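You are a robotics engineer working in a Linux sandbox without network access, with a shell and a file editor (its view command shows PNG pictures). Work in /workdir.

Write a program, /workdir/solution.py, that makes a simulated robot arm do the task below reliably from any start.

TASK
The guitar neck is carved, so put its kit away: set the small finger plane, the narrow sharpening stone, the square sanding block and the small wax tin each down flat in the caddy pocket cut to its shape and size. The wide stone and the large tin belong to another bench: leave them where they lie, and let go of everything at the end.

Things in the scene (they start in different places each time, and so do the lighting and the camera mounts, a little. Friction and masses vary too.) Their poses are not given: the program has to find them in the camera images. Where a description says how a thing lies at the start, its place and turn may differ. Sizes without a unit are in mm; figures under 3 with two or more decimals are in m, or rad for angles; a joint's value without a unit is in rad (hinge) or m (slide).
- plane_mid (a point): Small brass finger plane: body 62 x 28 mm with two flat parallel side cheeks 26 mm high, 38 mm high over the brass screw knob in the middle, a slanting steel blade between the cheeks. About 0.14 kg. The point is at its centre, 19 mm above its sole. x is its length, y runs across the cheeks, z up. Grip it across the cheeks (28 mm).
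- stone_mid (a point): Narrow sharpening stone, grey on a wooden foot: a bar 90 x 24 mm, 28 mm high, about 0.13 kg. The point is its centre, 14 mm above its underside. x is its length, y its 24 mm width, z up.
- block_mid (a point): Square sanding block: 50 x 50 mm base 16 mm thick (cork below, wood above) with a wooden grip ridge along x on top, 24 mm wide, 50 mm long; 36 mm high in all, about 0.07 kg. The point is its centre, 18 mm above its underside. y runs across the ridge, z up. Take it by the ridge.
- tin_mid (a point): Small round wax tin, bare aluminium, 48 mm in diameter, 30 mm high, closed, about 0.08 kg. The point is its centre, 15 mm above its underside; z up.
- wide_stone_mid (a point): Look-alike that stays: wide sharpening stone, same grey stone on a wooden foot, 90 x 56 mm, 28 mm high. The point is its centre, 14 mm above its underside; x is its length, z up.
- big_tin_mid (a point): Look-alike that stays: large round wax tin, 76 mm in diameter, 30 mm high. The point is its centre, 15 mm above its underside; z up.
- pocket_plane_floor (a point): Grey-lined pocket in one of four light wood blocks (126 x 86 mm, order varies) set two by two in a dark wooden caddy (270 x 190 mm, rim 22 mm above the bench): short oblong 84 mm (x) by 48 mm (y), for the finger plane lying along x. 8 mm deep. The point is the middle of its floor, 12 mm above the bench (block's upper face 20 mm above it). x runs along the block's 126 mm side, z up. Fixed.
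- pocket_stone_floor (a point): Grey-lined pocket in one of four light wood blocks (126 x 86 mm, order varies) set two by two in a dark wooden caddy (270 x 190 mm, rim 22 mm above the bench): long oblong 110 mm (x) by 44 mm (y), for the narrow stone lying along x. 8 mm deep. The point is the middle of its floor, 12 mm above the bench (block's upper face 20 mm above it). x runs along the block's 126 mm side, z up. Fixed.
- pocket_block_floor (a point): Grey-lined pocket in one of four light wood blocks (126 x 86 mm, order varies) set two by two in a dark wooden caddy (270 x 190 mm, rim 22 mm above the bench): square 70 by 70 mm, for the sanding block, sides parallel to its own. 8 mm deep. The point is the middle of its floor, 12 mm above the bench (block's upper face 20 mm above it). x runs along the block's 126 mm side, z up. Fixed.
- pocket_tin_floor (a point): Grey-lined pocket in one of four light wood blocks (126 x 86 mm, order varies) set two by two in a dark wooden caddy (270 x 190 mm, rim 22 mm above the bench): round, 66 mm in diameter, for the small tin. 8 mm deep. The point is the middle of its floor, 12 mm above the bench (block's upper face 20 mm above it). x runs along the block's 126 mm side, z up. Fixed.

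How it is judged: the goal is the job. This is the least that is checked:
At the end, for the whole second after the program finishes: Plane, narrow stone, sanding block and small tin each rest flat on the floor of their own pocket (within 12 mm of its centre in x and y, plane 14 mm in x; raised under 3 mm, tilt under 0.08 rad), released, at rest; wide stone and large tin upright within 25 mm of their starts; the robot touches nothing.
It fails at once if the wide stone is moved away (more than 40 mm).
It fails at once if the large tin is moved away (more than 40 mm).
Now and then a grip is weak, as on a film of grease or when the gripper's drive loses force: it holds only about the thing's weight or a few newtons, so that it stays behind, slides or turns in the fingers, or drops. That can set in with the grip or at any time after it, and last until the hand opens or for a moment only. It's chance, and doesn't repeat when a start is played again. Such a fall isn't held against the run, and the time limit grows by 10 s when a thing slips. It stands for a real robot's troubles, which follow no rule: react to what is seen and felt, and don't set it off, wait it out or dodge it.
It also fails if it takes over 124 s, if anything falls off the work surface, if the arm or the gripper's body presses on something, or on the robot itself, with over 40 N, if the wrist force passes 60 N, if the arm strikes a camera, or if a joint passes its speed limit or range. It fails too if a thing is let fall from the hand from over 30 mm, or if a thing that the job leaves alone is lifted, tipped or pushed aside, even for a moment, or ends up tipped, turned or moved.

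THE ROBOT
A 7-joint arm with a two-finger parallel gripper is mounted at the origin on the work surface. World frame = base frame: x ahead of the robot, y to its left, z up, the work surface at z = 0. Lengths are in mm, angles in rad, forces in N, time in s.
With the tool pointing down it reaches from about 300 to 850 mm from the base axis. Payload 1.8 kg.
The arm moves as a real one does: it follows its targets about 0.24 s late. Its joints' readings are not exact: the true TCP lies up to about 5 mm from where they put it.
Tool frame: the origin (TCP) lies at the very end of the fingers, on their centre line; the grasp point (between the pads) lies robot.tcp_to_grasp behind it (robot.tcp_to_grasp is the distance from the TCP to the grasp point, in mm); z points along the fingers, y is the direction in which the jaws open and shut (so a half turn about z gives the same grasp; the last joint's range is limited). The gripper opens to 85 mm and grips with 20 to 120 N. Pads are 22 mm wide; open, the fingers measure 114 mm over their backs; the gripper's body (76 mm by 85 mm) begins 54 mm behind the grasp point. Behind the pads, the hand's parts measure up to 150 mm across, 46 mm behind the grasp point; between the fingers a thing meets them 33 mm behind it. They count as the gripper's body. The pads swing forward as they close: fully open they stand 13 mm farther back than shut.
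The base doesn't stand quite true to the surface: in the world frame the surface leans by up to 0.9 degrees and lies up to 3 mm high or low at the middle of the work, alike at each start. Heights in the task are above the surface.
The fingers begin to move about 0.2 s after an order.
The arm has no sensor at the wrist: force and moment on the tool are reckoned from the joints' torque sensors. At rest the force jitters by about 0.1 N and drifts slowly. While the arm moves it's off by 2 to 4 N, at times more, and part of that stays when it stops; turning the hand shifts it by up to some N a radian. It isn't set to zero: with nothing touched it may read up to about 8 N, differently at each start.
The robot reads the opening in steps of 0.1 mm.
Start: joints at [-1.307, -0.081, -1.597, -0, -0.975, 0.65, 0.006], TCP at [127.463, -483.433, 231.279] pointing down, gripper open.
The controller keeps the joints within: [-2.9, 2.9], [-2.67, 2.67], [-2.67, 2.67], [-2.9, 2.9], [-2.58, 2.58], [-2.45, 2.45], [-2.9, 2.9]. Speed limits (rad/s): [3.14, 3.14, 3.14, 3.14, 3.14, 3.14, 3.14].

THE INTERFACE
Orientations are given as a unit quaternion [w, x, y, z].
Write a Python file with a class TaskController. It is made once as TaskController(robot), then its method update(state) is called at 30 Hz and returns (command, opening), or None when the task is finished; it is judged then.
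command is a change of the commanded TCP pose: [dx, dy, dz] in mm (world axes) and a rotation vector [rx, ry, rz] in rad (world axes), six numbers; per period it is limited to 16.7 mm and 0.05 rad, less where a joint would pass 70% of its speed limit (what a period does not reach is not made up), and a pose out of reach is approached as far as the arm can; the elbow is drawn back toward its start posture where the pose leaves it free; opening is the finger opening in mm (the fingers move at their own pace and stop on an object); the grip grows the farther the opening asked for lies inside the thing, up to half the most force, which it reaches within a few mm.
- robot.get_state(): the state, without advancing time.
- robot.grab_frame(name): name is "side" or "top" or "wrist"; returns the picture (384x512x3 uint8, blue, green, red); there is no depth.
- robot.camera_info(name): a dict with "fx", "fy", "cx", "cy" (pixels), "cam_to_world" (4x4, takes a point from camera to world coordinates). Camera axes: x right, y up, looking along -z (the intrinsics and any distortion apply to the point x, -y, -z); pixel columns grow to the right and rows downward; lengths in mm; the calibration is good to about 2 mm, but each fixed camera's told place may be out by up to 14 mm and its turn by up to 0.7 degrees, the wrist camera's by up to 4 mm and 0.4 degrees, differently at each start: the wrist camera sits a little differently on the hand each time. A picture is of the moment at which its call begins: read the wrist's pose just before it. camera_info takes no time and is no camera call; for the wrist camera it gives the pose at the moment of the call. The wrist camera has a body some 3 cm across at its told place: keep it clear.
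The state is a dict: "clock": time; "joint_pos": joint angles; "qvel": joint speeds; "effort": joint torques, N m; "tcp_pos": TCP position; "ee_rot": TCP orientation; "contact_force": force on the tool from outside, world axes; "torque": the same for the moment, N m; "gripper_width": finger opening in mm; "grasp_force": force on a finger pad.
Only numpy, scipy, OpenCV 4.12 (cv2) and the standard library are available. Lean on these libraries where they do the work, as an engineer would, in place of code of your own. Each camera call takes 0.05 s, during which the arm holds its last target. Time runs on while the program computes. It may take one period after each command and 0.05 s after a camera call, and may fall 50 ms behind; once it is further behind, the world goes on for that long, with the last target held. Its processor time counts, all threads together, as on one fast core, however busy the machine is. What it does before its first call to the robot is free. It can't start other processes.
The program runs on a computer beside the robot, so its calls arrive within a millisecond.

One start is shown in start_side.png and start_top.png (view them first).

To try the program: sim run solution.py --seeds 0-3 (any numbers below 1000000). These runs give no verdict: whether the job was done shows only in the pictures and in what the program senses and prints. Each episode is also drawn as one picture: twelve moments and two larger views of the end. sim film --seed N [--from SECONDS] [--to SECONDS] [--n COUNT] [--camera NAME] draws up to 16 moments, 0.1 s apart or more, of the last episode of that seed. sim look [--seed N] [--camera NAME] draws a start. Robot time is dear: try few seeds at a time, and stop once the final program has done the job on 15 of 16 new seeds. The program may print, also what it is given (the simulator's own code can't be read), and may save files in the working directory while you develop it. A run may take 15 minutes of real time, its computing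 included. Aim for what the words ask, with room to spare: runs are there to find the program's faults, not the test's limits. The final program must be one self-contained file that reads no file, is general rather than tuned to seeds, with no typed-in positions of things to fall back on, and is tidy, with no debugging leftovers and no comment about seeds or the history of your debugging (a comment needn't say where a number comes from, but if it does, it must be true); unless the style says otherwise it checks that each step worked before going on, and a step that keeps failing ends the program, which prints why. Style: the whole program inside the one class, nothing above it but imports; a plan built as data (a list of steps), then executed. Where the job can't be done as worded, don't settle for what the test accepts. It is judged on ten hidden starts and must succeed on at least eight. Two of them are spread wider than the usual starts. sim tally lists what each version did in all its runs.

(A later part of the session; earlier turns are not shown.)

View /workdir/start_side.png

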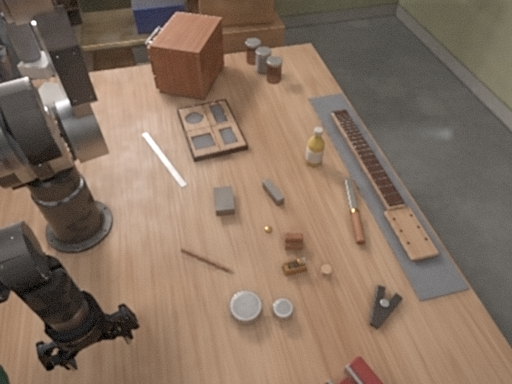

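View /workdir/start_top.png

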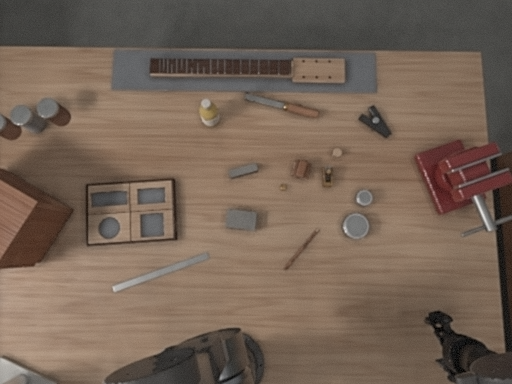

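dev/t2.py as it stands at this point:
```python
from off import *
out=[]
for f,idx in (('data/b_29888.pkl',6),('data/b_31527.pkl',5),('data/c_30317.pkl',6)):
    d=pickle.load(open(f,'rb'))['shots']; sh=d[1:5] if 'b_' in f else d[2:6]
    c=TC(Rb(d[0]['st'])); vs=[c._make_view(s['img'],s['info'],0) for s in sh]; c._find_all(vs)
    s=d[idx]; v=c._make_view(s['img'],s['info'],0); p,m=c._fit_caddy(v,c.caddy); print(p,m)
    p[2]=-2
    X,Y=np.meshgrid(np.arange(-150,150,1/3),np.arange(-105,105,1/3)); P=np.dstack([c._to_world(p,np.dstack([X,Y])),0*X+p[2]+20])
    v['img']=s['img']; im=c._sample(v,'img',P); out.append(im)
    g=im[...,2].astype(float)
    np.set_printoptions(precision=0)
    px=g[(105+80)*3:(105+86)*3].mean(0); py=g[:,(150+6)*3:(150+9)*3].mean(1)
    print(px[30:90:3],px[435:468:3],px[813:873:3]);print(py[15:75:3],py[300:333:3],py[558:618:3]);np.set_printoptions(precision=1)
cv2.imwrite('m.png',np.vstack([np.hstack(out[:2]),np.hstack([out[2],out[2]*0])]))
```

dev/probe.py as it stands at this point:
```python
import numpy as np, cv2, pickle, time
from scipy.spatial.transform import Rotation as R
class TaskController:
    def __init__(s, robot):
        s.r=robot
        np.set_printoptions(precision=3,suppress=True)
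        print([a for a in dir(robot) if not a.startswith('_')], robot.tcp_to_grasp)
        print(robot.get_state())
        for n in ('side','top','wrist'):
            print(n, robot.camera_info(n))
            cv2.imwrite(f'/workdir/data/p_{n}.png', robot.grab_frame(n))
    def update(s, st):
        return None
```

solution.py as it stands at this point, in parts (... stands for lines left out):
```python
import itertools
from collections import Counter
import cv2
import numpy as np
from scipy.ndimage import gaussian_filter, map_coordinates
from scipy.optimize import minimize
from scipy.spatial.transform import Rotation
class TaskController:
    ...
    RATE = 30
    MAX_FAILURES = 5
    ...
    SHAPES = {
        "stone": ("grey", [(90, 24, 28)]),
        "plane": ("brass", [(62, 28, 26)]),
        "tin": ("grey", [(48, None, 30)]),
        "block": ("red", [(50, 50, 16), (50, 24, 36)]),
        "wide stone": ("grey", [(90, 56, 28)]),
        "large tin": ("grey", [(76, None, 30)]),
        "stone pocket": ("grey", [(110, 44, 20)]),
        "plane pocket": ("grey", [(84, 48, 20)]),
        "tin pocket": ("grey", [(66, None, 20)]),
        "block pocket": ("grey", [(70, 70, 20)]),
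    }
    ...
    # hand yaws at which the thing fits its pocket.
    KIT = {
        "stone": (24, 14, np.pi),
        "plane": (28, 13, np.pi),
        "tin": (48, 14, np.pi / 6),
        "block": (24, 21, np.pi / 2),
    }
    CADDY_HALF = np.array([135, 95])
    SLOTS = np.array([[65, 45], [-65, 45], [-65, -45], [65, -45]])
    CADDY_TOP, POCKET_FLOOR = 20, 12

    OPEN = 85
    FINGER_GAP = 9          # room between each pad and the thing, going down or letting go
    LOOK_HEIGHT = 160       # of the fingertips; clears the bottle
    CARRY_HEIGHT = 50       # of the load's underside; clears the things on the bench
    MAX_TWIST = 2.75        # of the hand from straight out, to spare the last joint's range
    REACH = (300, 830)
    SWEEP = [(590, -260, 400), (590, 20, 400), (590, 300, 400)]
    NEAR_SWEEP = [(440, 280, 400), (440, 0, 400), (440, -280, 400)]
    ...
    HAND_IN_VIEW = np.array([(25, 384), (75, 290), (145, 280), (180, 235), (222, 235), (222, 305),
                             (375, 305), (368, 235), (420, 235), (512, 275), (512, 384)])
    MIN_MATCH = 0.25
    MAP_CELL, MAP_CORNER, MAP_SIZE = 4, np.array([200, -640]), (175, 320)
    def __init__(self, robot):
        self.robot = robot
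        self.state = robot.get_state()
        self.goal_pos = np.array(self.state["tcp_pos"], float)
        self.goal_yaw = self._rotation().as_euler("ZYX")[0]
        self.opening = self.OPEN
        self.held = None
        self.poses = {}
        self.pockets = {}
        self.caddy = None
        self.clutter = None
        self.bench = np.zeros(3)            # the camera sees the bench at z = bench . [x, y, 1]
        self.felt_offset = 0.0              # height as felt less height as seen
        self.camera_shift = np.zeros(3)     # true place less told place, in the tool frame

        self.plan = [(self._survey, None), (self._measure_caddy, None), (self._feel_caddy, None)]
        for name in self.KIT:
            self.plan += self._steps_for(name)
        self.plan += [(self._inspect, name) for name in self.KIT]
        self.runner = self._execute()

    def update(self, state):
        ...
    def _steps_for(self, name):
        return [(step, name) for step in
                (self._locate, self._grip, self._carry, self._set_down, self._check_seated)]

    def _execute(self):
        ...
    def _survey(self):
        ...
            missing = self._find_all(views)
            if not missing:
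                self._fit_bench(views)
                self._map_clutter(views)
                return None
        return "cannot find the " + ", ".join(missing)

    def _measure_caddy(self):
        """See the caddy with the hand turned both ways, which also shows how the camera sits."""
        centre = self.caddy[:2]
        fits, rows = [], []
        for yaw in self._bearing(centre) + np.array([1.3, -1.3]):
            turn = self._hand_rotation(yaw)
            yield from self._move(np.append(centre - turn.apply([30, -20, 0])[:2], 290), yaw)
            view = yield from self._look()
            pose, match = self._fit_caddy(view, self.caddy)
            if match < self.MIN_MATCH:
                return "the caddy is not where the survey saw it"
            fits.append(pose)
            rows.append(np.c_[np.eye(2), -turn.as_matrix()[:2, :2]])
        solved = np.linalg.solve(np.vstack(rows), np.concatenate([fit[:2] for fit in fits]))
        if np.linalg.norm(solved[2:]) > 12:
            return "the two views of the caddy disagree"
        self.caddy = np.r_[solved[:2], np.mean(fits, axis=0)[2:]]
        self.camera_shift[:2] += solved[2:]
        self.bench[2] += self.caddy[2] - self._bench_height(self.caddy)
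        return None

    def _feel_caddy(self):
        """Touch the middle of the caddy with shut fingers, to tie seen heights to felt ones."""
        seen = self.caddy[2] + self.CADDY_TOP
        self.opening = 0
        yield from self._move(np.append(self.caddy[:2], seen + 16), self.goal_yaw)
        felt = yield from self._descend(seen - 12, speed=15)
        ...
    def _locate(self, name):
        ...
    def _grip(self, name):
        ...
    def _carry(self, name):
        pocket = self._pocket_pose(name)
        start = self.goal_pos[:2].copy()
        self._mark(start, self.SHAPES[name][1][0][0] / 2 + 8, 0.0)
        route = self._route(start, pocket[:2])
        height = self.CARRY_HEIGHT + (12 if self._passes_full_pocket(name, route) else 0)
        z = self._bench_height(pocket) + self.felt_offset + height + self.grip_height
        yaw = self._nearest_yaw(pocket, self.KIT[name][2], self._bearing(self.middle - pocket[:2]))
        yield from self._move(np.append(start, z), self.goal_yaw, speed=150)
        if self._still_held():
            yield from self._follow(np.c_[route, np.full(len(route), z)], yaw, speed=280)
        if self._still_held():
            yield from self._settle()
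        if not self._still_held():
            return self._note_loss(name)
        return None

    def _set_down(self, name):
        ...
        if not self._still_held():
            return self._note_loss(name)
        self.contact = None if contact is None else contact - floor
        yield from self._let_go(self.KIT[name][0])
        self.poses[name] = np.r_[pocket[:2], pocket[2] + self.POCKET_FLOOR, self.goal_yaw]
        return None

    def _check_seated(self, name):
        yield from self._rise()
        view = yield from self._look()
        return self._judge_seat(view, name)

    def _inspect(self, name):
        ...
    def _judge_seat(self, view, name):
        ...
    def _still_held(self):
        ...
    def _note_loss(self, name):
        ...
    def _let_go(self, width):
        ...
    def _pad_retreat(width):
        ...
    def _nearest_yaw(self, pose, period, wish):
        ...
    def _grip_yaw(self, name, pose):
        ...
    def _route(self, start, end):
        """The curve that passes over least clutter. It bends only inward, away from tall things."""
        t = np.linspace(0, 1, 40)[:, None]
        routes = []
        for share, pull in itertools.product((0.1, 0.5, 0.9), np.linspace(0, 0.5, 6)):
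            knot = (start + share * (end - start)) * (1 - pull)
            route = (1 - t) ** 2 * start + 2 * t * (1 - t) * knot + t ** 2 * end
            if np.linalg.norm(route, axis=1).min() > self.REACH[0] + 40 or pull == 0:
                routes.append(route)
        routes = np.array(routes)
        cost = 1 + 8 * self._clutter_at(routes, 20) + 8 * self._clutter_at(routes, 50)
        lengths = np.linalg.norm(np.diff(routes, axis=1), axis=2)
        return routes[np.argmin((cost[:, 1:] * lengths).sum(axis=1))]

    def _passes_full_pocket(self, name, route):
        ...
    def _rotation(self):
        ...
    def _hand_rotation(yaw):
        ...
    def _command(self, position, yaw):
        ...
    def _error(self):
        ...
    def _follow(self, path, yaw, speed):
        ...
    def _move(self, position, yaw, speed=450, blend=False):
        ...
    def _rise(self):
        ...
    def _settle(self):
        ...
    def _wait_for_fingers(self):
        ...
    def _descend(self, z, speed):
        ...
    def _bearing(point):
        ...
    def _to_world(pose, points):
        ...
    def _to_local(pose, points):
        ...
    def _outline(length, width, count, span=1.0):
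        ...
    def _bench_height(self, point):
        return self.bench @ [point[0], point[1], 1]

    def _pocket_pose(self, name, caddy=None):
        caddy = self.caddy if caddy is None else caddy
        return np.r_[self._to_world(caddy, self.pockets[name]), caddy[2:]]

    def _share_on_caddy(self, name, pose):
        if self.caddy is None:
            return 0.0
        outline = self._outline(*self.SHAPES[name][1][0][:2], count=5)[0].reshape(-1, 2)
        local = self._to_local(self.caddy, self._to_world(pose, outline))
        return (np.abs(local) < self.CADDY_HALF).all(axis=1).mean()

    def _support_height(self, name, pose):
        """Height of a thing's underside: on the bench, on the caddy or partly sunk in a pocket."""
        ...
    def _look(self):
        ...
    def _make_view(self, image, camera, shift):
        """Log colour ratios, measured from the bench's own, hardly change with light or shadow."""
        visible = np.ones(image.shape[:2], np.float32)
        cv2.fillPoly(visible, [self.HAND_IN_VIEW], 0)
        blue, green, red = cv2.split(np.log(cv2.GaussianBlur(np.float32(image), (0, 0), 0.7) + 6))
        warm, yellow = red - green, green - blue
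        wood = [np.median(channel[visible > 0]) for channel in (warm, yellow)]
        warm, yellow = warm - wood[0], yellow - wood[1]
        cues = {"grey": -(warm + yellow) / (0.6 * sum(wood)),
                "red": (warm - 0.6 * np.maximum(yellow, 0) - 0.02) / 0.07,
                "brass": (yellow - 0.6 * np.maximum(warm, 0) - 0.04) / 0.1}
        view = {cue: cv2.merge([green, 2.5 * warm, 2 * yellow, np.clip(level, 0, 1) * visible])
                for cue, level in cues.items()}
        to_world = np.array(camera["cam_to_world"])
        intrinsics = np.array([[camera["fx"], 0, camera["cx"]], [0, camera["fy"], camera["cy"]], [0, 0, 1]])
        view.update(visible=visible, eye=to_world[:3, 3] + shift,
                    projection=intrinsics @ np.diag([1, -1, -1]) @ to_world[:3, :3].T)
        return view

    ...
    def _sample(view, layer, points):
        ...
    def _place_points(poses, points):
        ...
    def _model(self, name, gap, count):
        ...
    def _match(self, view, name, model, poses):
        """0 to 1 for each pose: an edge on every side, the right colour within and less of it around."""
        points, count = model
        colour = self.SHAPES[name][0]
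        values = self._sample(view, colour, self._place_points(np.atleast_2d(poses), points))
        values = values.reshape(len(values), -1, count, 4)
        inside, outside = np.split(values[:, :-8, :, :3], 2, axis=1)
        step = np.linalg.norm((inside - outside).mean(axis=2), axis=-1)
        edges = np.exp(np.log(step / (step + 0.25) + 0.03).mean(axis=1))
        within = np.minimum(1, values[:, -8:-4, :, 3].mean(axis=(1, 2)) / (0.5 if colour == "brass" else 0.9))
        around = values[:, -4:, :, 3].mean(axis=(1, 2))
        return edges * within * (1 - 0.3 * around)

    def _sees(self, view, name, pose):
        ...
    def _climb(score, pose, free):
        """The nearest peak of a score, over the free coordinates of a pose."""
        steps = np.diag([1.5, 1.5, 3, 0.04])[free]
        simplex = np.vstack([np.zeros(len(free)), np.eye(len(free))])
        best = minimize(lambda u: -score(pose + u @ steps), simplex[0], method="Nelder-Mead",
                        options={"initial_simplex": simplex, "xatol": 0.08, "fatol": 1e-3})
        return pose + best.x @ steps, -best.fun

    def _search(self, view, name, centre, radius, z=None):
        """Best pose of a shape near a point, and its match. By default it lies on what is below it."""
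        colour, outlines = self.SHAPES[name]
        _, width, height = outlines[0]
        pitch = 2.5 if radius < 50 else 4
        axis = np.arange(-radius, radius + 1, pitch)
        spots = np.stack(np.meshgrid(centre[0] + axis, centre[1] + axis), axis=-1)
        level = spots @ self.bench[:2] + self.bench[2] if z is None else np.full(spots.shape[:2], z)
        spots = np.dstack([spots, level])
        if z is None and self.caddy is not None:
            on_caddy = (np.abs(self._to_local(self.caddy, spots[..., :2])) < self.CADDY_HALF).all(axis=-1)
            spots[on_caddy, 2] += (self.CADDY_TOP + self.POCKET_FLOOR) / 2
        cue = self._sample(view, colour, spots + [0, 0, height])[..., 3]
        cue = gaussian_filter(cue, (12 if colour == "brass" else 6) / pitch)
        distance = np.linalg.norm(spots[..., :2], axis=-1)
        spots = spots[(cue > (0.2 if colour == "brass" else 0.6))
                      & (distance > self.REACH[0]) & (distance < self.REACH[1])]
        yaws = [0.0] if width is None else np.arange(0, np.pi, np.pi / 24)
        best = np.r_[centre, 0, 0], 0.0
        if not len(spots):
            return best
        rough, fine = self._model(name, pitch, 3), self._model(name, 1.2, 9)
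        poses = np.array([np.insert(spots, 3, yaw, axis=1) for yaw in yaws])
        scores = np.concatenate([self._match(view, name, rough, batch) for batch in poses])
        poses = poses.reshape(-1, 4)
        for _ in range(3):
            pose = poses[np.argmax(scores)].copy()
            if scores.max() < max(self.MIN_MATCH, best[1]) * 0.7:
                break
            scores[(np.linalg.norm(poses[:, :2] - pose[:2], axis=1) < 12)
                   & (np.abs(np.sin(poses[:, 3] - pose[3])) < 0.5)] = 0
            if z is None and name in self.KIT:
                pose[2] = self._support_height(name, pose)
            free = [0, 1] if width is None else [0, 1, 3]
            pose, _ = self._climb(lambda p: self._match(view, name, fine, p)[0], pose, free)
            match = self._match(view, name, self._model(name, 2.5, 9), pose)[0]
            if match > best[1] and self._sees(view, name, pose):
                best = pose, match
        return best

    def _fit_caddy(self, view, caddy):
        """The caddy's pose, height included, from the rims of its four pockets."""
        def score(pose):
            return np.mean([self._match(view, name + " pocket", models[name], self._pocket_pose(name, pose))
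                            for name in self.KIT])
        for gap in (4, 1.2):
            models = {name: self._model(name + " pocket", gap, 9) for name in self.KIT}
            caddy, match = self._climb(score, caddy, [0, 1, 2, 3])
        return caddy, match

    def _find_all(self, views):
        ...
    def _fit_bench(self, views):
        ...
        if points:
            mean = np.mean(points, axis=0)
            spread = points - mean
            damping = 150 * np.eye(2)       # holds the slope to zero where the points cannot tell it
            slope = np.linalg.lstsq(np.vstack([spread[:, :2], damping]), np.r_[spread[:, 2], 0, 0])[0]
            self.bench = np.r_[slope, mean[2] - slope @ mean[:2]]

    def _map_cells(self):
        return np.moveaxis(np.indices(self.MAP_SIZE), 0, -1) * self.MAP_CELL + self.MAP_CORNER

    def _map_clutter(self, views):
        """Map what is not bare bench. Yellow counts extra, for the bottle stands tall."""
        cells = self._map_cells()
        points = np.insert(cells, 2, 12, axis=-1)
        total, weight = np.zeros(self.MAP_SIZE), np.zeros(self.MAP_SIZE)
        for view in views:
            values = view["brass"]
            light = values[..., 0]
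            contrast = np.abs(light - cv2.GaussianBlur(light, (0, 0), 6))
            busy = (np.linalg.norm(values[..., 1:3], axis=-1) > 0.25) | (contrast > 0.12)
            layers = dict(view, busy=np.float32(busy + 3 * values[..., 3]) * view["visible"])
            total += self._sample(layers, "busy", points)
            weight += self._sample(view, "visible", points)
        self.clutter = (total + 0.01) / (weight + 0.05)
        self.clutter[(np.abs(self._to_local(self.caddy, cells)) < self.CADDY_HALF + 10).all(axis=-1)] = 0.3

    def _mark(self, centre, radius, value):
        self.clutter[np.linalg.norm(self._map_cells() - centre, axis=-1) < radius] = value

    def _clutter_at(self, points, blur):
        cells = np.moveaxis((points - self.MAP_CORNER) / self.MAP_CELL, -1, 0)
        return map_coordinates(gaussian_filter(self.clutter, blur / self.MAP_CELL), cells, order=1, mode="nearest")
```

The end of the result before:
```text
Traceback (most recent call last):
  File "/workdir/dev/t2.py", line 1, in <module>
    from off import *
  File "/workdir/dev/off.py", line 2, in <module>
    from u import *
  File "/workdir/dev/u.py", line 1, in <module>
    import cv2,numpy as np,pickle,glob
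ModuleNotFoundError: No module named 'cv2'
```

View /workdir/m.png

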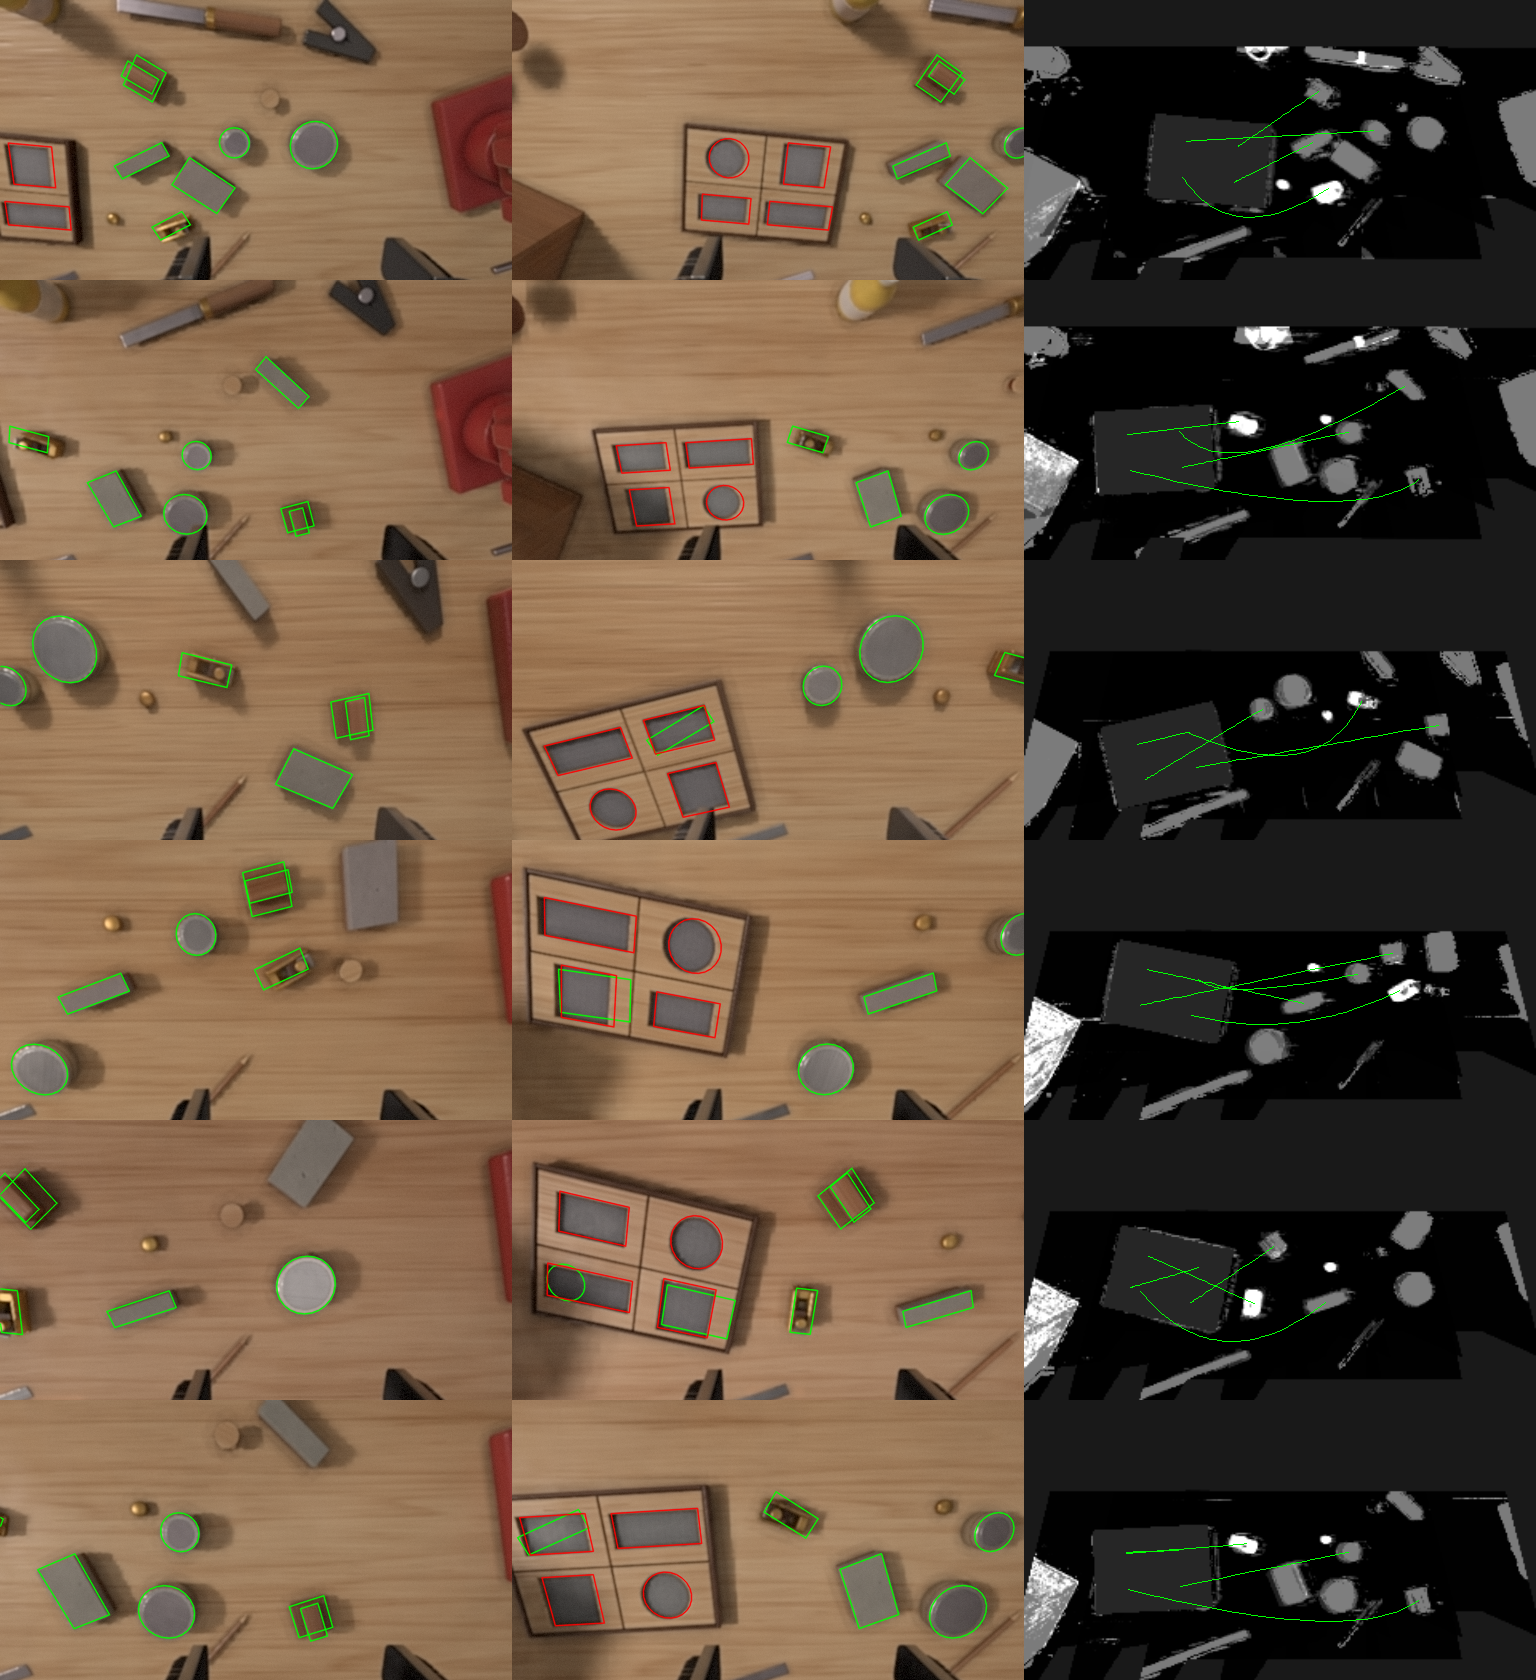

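```bash
cd /workdir; python3 dev/t2.py
```

View /workdir/m.png

```text
[493.5 179.4  -6.7   1.5] 0.5748379230499268
[ 82.  78.  75.  72.  66.  63.  64.  67.  67.  64.  65.  85. 115. 140. 154. 158. 160. 159. 160. 160.] [169. 167. 159. 142. 119. 104. 112. 132. 151. 161. 164.] [161. 162. 161. 161. 162. 160. 155. 145. 128. 104.  80.  66.  67.  80.  97. 115. 130. 141. 149. 154.]
[152. 148. 142. 133. 117.  98.  84.  74.  63.  58.  71. 107. 138. 160. 171. 175. 176. 175. 174. 173.] [173. 168. 157. 136. 109. 102. 123. 149. 165. 172. 172.] [169. 168. 166. 163. 159. 152. 139. 120.  97.  79.  73.  73.  71.  68.  68.  73.  75.  78.  83.  88.]
[476.6 314.7  -2.4   1.6] 0.554915189743042
[ 95.  88.  82.  77.  77.  80.  81.  82.  88. 104. 126. 145. 158. 166. 169. 169. 168. 169. 169. 168.] [174. 171. 162. 142. 119. 108. 121. 142. 156. 161. 162.] [91. 91. 92. 92. 92. 92. 92. 90. 83. 67. 49. 39. 42. 47. 52. 56. 59. 58. 56. 59.]
[155. 149. 141. 125. 108.  94.  86.  80.  79.  92. 117. 141. 158. 166. 168. 169. 169. 170. 172. 175.] [174. 173. 166. 149. 125. 110. 120. 146. 165. 172. 173.] [164. 162. 159. 159. 161. 164. 163. 158. 141. 115.  85.  70.  66.  71.  78.  88. 104. 120. 131. 137.]
[519.5 282.7  -5.8   1.4] 0.6216608285903931
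[119. 115. 109.  99.  92.  89.  90.  91.  86.  84.  96. 122. 149. 165. 171. 173. 173. 174. 174. 174.] [176. 176. 174. 164. 135. 102. 102. 136. 166. 182. 186.] [167. 167. 166. 166. 167. 166. 165. 165. 161. 145. 114.  78.  59.  63.  73.  81.  89.  99. 105. 107.]
[149. 136. 125. 111.  99.  92.  93.  91.  85.  80.  99. 139. 168. 181. 184. 186. 187. 187. 187. 186.] [182. 183. 180. 163. 133. 110. 128. 162. 179. 186. 187.] [186. 188. 187. 186. 187. 186. 181. 167. 144. 110.  80.  72.  78.  85.  90. 103. 120. 134. 145. 148.]
```

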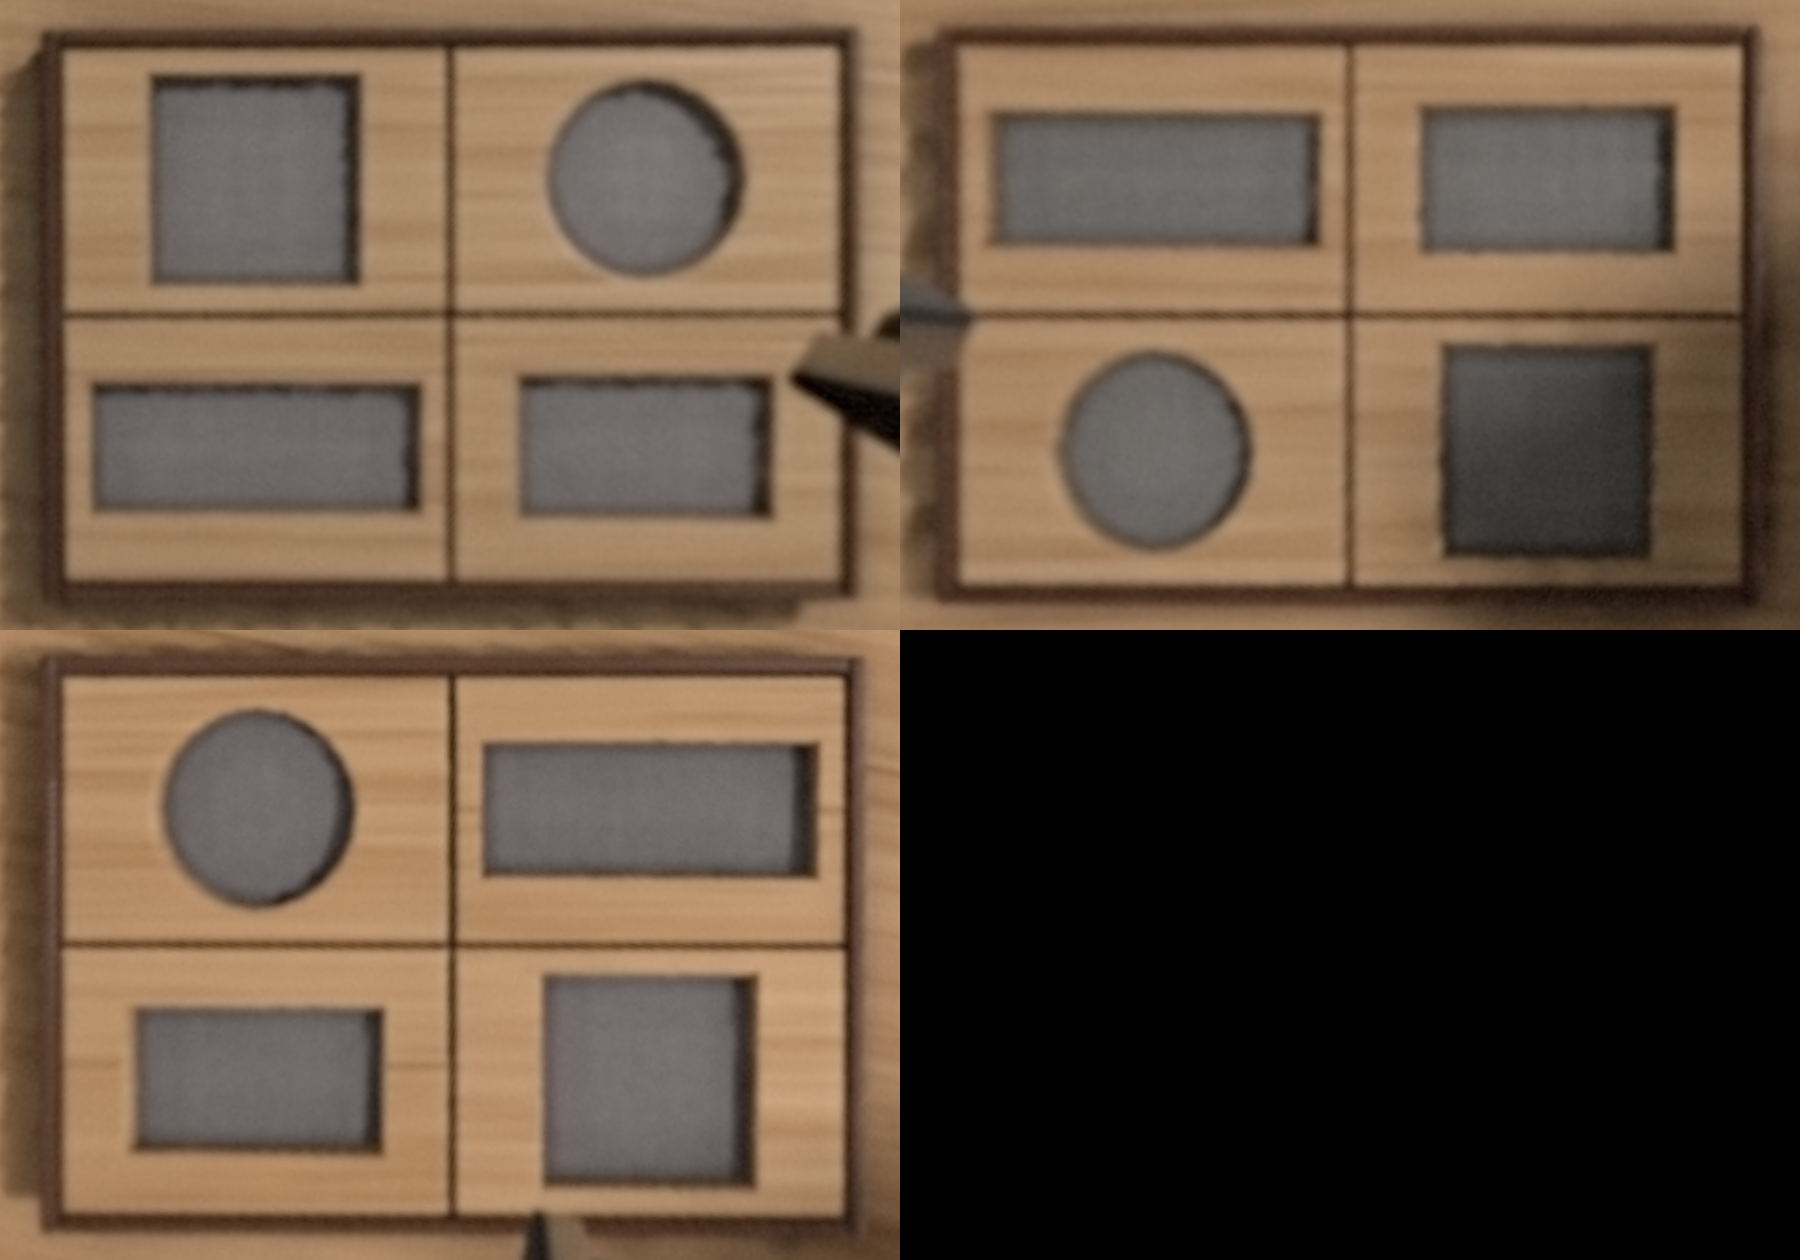

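```bash
cd /workdir; python3 - <<'E'
import re
s=open('solution.py').read()
a=s.index('    def _fit_caddy'); b=s.index('    def _map_cells')
s=s[:a]+'''    def _fit_caddy(self, views, caddy):
        """The caddy's pose, height included, from where its light wood ends: pockets, rim and seams."""
        sides = [self._outline(*self.SHAPES[name + " pocket"][1][0][:2], count=7, span=0.85) for name in self.KIT]
        points = [side[0] + self.pockets[name] for side, name in zip(sides, self.KIT)]
        to_light = [side[1] for side in sides]
        rim, outward = self._outline(*(2 * self.CADDY_HALF - 11), count=14, span=0.9)
        points, to_light = points + [rim], to_light + [-outward]
        seams = rim * np.abs(outward[..., ::-1])
        points = np.concatenate([p.reshape(-1, 2) for p in points + [seams + outward]])
        to_light = np.concatenate([n.reshape(-1, 2) for n in to_light + [outward]])

        def contrast(pose):
            values = [self._sample(view, "light", self._place_points(pose[None], pairs)).reshape(2, -1)
                      for view in views]
            return np.mean([(light - dark) * (np.minimum(light, dark) > 0) for light, dark in values])
        for gap in (5, 2.5, 1.2):
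            pairs = np.insert(np.vstack([points + gap * to_light, points - gap * to_light]), 2, self.CADDY_TOP, 1)
            caddy, _ = self._climb(contrast, caddy, [0, 1, 2, 3])
        return caddy

    def _search_views(self, views, name):
        return max((self._search(view, name, view["eye"][:2] - [100, 0], 320, avoid_caddy=True) for view in views),
                   key=lambda found: found[1])

    def _pocket_matches(self, views, name, poses):
        model = self._model(name + " pocket", 4, 6)
        return np.max([self._match(view, name + " pocket", model, poses) for view in views], axis=0)

    def _find_caddy(self, views):
        """Find the long pocket, then the one arrangement in which the other three fit around it."""
        self.caddy = None
        anchor, _ = self._search_views(views, "stone pocket")
        others = [name for name in self.KIT if name != "stone"]
        layouts = []
        for slot in self.SLOTS:
            caddy = np.r_[self._to_world(anchor, -slot), anchor[2:]]
            free = [other for other in self.SLOTS if (other != slot).any()]
            poses = np.array([np.r_[self._to_world(caddy, other), caddy[2:]] for other in free])
            table = np.array([self._pocket_matches(views, name, poses) for name in others])
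            for order in itertools.permutations(range(3)):
                pockets = {"stone": slot, **{name: free[i] for name, i in zip(others, order)}}
                layouts.append((table[range(3), order].mean(), caddy, pockets))
        match, caddy, self.pockets = max(layouts, key=lambda layout: layout[0])
        if match >= self.MIN_MATCH:
            self.caddy = self._fit_caddy(views, caddy)

    def _find_all(self, views):
        """Find the caddy and the loose things. Returns the names of those needed but not seen."""
        self._find_caddy(views)
        if self.caddy is None:
            return ["caddy"]
        for name in (*self.KIT, *self.LOOK_ALIKES):
            pose, match = self._search_views(views, name)
            if match >= self.MIN_MATCH:
                self.poses[name] = pose
        return [name for name in self.KIT if name not in self.poses]

    def _fit_bench(self, views):
        """Fit the bench's plane to the caddy and to the flat grey things seen from several places."""
        points = [self.caddy[:3]] * 2
        for name, pose in self.poses.items():
            seen = [view for view in views if self._sees(view, name, pose)]
            if self.SHAPES[name][0] != "grey" or len(seen) < 2:
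                continue
            for gap in (4, 1.5):
                model = self._model(name, gap, 9)
                pose, _ = self._climb(lambda p: np.mean([self._match(view, name, model, p) for view in seen]),
                                      pose, [0, 1, 2])
            points.append(pose[:3])
        self.dbg = points
        mean = np.mean(points, axis=0)
        spread = points - mean
        damping = 150 * np.eye(2)       # holds the slope to zero where the points cannot tell it
        slope = np.linalg.lstsq(np.vstack([spread[:, :2], damping]), np.r_[spread[:, 2], 0, 0])[0]
        self.bench = np.r_[slope, mean[2] - slope @ mean[:2]]

'''+s[b:]
def rep(a,b):
    global s
    assert s.count(a)==1,a
    s=s.replace(a,b)
rep('''            pose, match = self._fit_caddy(view, self.caddy)
            if match < self.MIN_MATCH:
''','''            pose = self._fit_caddy([view], self.caddy)
            matches = [self._pocket_matches([view], name, self._pocket_pose(name, pose)) for name in self.KIT]
            if np.mean(matches) < self.MIN_MATCH:
''')
rep('''        self.caddy = np.r_[solved[:2], np.mean(fits, axis=0)[2:]]
''','''        self.dbg2 = fits
        self.caddy = np.r_[solved[:2], self._bench_height(solved), np.mean(fits, axis=0)[3]]
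''')
rep('''        self.bench[2] += self.caddy[2] - self._bench_height(self.caddy)
''','')
rep('''    CADDY_HALF =''','''    LOOK_ALIKES = ("wide stone", "large tin")
    CADDY_HALF =''')
rep('radius, z=None):','radius, z=None, avoid_caddy=False):')
rep('''        if z is None and self.caddy is not None:
            on_caddy = (np.abs(self._to_local(self.caddy, spots[..., :2])) < self.CADDY_HALF).all(axis=-1)
            spots[on_caddy, 2] += (self.CADDY_TOP + self.POCKET_FLOOR) / 2
''','''        on_caddy = self._on_caddy(spots[..., :2])
        if z is None:
            spots[on_caddy, 2] += (self.CADDY_TOP + self.POCKET_FLOOR) / 2
''')
rep('''else 0.6))
''','''else 0.6)) & ~(on_caddy & avoid_caddy)
''')
rep('''    def _share_on_caddy(self, name, pose):
        if self.caddy is None:
            return 0.0
''','''    def _on_caddy(self, points, margin=0):
        if self.caddy is None:
            return np.zeros(points.shape[:-1], bool)
        return (np.abs(self._to_local(self.caddy, points)) < self.CADDY_HALF + margin).all(axis=-1)

    def _share_on_caddy(self, name, pose):
''')
rep('''        local = self._to_local(self.caddy, self._to_world(pose, outline))
        return (np.abs(local) < self.CADDY_HALF).all(axis=1).mean()
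''','''        return self._on_caddy(self._to_world(pose, outline)).mean()
''')
rep('''        self.clutter[(np.abs(self._to_local(self.caddy, cells)) < self.CADDY_HALF + 10).all(axis=-1)] = 0.3
''','''        self.clutter[self._on_caddy(cells, 10)] = 0.3
        for name, pose in self.poses.items():
            self._mark(name, pose, 3.0 if name in self.LOOK_ALIKES else 1.0)
''')
rep('''    def _mark(self, centre, radius, value):
        self.clutter[np.linalg.norm(self._map_cells() - centre, axis=-1) < radius] = value
''','''    def _mark(self, name, pose, value, margin=5):
        length, width, _ = self.SHAPES[name][1][0]
        local = np.abs(self._to_local(pose, self._map_cells()))
        if width is None:
            self.clutter[np.linalg.norm(local, axis=-1) < length / 2 + margin] = value
        else:
            self.clutter[(local < np.array([length, width]) / 2 + margin).all(axis=-1)] = value
''')
rep("self._mark(start, self.SHAPES[name][1][0][0] / 2 + 8, 0.0)","self._mark(name, self.poses[name], 0.0, margin=10)")
rep('''        for share, pull in itertools.product((0.1, 0.5, 0.9), np.linspace(0, 0.5, 6)):
            knot = (start + share * (end - start)) * (1 - pull)
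            route = (1 - t) ** 2 * start + 2 * t * (1 - t) * knot + t ** 2 * end
            if np.linalg.norm(route, axis=1).min() > self.REACH[0] + 40 or pull == 0:
''','''        for pulls in itertools.product(np.linspace(0, 0.5, 6), repeat=2):
            first = (0.85 * start + 0.15 * end) * (1 - pulls[0])
            second = (0.15 * start + 0.85 * end) * (1 - pulls[1])
            route = (1 - t) ** 3 * start + 3 * t * (1 - t) * ((1 - t) * first + t * second) + t ** 3 * end
            if np.linalg.norm(route, axis=1).min() > self.REACH[0] + 20 or not any(pulls):
''')
rep('''        yaw = self._nearest_yaw(pocket, self.KIT[name][2], self._bearing(self.middle - pocket[:2]))
''','''        # The camera faces the open bench, away from the tall box beyond the caddy.
        yaw = self._nearest_yaw(pocket, self.KIT[name][2], self._bearing(pocket) - 1.4)
''')
rep('''        view.update(visible=visible, eye''','''        view.update(visible=visible, light=np.exp(red) / 100 * visible, eye''')
rep('''        step = np.linalg.norm((inside - outside).mean(axis=2), axis=-1)
''','''        thirds = (inside - outside).reshape(len(values), -1, count // 3, 3).mean(axis=2)
        step = np.linalg.norm(thirds, axis=-1)
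''')
open('solution.py','w').write(s)
E
cat > dev/wrap.py <<'E'


_Base = TaskController
import pickle, os, time
class _Rb:
    def __init__(s, r, o): s.r=r; s.o=o
    def __getattr__(s, k): return getattr(s.r, k)
    def grab_frame(s, n):
        i=s.r.camera_info(n); im=s.r.grab_frame(n); s.o._put(dict(k='shot',info=i,img=im,st=s.o.state,tag=s.o.tag,shift=s.o.camera_shift.copy(),bench=s.o.bench.copy(),caddy=s.o.caddy,pockets=s.o.pockets,poses=dict(s.o.poses))); return im
class TaskController(_Base):
    def __init__(s, robot):
        np.set_printoptions(precision=1,suppress=True,linewidth=200)
        s.tag=''; s.weak=False
        s.id=int(abs(robot.camera_info('top')['cam_to_world'][0][3])*100)
        n=len([f for f in os.listdir('/workdir/data') if f.startswith(f'r_{s.id}_')])
        s.f=open(f'/workdir/data/r_{s.id}_{n}.pkl','wb'); print('log',s.id,n)
        def wrap(nm):
            f=getattr(s,nm)
            def g(*a):
                s.tag=nm+' '+''.join(a); s.weak=False
                r=yield from f(*a)
                t=s.state['clock']
                if nm=='_survey': print(f'{t:.1f} bench',np.array(getattr(s,'dbg',[[0,0,0]]))[1:,2],s.bench*[1000,1000,1])
                if nm=='_feel_caddy': print(f'{t:.1f} shift',s.camera_shift,'caddy',s.caddy,'felt %.1f'%s.felt_offset)
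                if nm=='_check_seated':
                    p=s._pocket_pose(a[0]); print(f'{t:.1f}',a[0],'contact',s.lastc,'off',s._to_local(p,s.poses[a[0]][:2]),'match %.2f / %.2f'%(s.lm,s.m))
                if nm=='_locate': s.lm=s.m
                if nm=='_set_down': s.lastc=None if s.c is None else round(s.c-(s._pocket_pose(a[0])[2]+s.felt_offset+12+s.grip_height),1)
                return r
            setattr(s,nm,g)
        for nm in ('_survey','_measure_caddy','_feel_caddy','_locate','_grip','_carry','_set_down','_check_seated','_inspect'): wrap(nm)
        super().__init__(_Rb(robot,s))
    def _search(s,*a,**k):
        r=super()._search(*a,**k); s.m=r[1]; s._put(dict(k='fit',name=a[1],pose=r[0],match=r[1],radius=a[3])); return r
    def _descend(s,*a,**k):
        s.c=yield from super()._descend(*a,**k); return s.c
    def _put(s,d): pickle.dump(d,s.f); s.f.flush()
    def update(s, st):
        r=super().update(st)
        if s.held and st['grasp_force']<25 and not s.weak: s.weak=True; print(f"  {st['clock']:.1f} weak {s.tag} {st['grasp_force']:.1f} w {st['gripper_width']:.1f}",st['tcp_pos'])
        s._put(dict(st,k='st',tag=s.tag,goal=s.goal_pos.copy(),op=s.opening,held=s.held)); return r
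E
cat > dev/go.sh <<'E'
cd /workdir; cat solution.py dev/wrap.py > dev/logged.py; sim run dev/logged.py --seeds $1
E
OMP_NUM_THREADS=1 python3 dev/off.py
```

View /workdir/m.png

```text
data/b_29888.pkl [] 1.4059402300000001
   stone [543.7 -82.2]0.60 [545.1 -79.8]0.58 [545.7 -77.6]0.55 [453.5 126.7]0.30
   plane [ 532.4 -260.6]0.00 [ 426.1 -121.2]0.53 [533.2 178.4]0.00 [533.8 358.2]0.00
   tin [ 572.1 -236.7]0.64 [ 573.  -234.8]0.66 [548.8 237.5]0.40 [549.4 242.8]0.37
   block [669.6 -96.5]0.40 [670.7 -96.3]0.48 [671.1 -96. ]0.46 [533.8 358.2]0.00
   wide stone [ 500.4 -181.5]0.60 [ 500.9 -178.5]0.54 [530.5  96.6]0.33 [547.2 116.7]0.32
   large tin [ 568.3 -362.7]0.64 [ 568.6 -359.7]0.61 [540.2 112.9]0.39 [541.  119.2]0.36
   stone pocket [ 508.7 -174.1]0.23 [445.1 113.2]0.48 [445.4 114.4]0.46 [446.9 127. ]0.43
[[ 495.4  495.4  544.   571.9  499.9  567.9]
 [ 180.6  180.6  -80.3 -236.5 -180.4 -363.7]
 [  -1.7   -1.7   -4.6   -4.    -4.    -5.4]] [-1.1  5.7 -2.5] 0.11283743999999984
data/b_31527.pkl [] 1.3582229
   stone [ 633.9 -310.8]0.63 [ 635.9 -308.4]0.58 [520.4 383.1]0.29 [519.6 383.6]0.28
   plane [532.8  60.6]0.47 [541.4  85.5]0.64 [541.6  92.9]0.57 [544.3  95.6]0.56
   tin [ 517.5 -172. ]0.62 [ 519.4 -171.6]0.64 [522.4 279.9]0.35 [438.4 252.5]0.42
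   block [ 400.1 -346.2]0.45 [498.9 185.7]0.10 [533.2 178.4]0.00 [354.3 596.2]0.20
   wide stone [438.2 -23.7]0.54 [440.6 -24.2]0.58 [429.1 362.5]0.34 [533.8 358.2]0.00
   large tin [433.2 -33.5]0.26 [ 412.4 -146. ]0.64 [433.6 375.8]0.36 [529.8 383.6]0.31
   stone pocket [438.  -20.4]0.18 [521.5 250.5]0.59 [522.6 248.4]0.57 [523.5 254.3]0.52
[[ 475.1  475.1  635.   518.6  440.1]
 [ 318.1  318.1 -310.1 -171.8  -23.7]
 [   4.3    4.3   -0.8   -1.9   -0.5]] [ 5.3 10.  -1.9] 0.09933023000000052
data/c_28475.pkl [] 1.21331728
   stone [ 416.8 -353.8]0.35 [455.4 207.9]0.26 [442.2 345.1]0.29 [455.4 219.5]0.27
   plane [ 534.6 -203.3]0.15 [ 548.2 -204.6]0.39 [ 537.4 -171.9]0.25 [453.7 279.1]0.00
   tin [ 453.  -260.3]0.00 [527.2  44.3]0.73 [528.4  44.9]0.71 [529.6  45.3]0.67
   block [ 486.1 -396. ]0.43 [453.8 -60.3]0.00 [453.3 119.2]0.00 [434.  533.7]0.20
   wide stone [ 401.3 -347.2]0.61 [ 402.1 -345.8]0.46 [442.6 351.6]0.23 [391.6 195.1]0.40
   large tin [569.9 -36. ]0.73 [571.2 -35.9]0.72 [572.1 -35.3]0.70 [384.6 209. ]0.37
   stone pocket [558.7 -13.5]0.26 [379.1 189.2]0.25 [439.1 356.9]0.53 [439.9 355.7]0.53
[[ 411.7  411.7  417.5  528.3  401.4  571.1]
 [ 282.9  282.9 -353.5   44.7 -346.6  -35.7]
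 [   2.     2.    -0.5   -1.7   -0.6   -0.8]] [-7.4  3.6  3.5] 0.11577842999999888
data/c_30317.pkl [] 1.253116179000001
   stone [491.  -58.7]0.68 [492.1 -58. ]0.70 [492.7 -56.4]0.66 [555.5 318. ]0.26
   plane [ 519.5 -310.3]0.52 [ 521.4 -300.6]0.53 [453.3 119.2]0.00 [453.7 279.1]0.00
   tin [ 563.6 -195.1]0.76 [ 564.3 -194.3]0.76 [469.6 242.2]0.38 [570.1 306.4]0.41
   block [ 615.6 -280.3]0.47 [ 616.6 -277. ]0.41 [453.3 119.2]0.00 [433.8 529.1]0.18
   wide stone [ 453.  -260.3]0.00 [554.1 180.7]0.38 [479.6 335.6]0.29 [481.4 338.3]0.26
   large tin [385.5  30.5]0.66 [480.1 216.6]0.31 [386.7  31.6]0.70 [495.  353.1]0.44
   stone pocket [361.8  43.4]0.22 [460.9 204.8]0.35 [577.  338.8]0.61 [576.9 337.3]0.72
[[ 520.3  520.3  491.5  564.   391.3  385.6]
 [ 284.   284.   -57.7 -195.    20.5   31.4]
 [   0.2    0.2   -1.7   -2.     0.6   -1.3]] [-2.4  4.   0.2] 0.10451188000000045
data/c_31218.pkl ['tin'] 1.2279445399999993
   stone [ 442.2 -114.3]0.62 [ 444.7 -114.4]0.65 [ 445.4 -112.4]0.59 [562.6 327.7]0.32
   plane [ 453.  -260.3]0.00 [445.7  65.6]0.65 [444.7  69.1]0.61 [446.3  78.7]0.58
   tin [ 455.8 -136.1]0.17 [535.4 197.1]0.37 [479.1 372.6]0.43 [482.8 377.2]0.43
   block [ 453.  -260.3]0.00 [582.6  15.4]0.48 [583.1  16. ]0.43 [583.3  19.1]0.41
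   wide stone [ 453.  -260.3]0.00 [441.9 203. ]0.43 [440.  205.7]0.37 [441.5 209.5]0.37
   large tin [ 476.5 -332. ]0.77 [ 478.6 -329.8]0.69 [448.1 221.1]0.46 [449.7 225.1]0.43
   stone pocket [ 481.1 -350.3]0.21 [444.5 201.4]0.30 [563.  343.8]0.57 [472.1 349.9]0.67
[[ 500.5  500.5  443.6  482.   476.7]
 [ 277.6  277.6 -114.  -340.1 -332.4]
 [   3.6    3.6   -1.5    0.    -3.1]] [ 3.3  7.9 -0.7] 0.09183212999999846
Traceback (most recent call last):
  File "/workdir/dev/off.py", line 33, in <module>
    r=(c._route(c.poses[n][:2],c._pocket_pose(n)[:2])-c.MAP_CORNER)/4*1.6; cv2.polylines(m,[np.int32(np.c_[512-r[:,1],280-r[:,0]])],False,(0,255,0))
                ~~~~~~~^^^
KeyError: 'tin'
```

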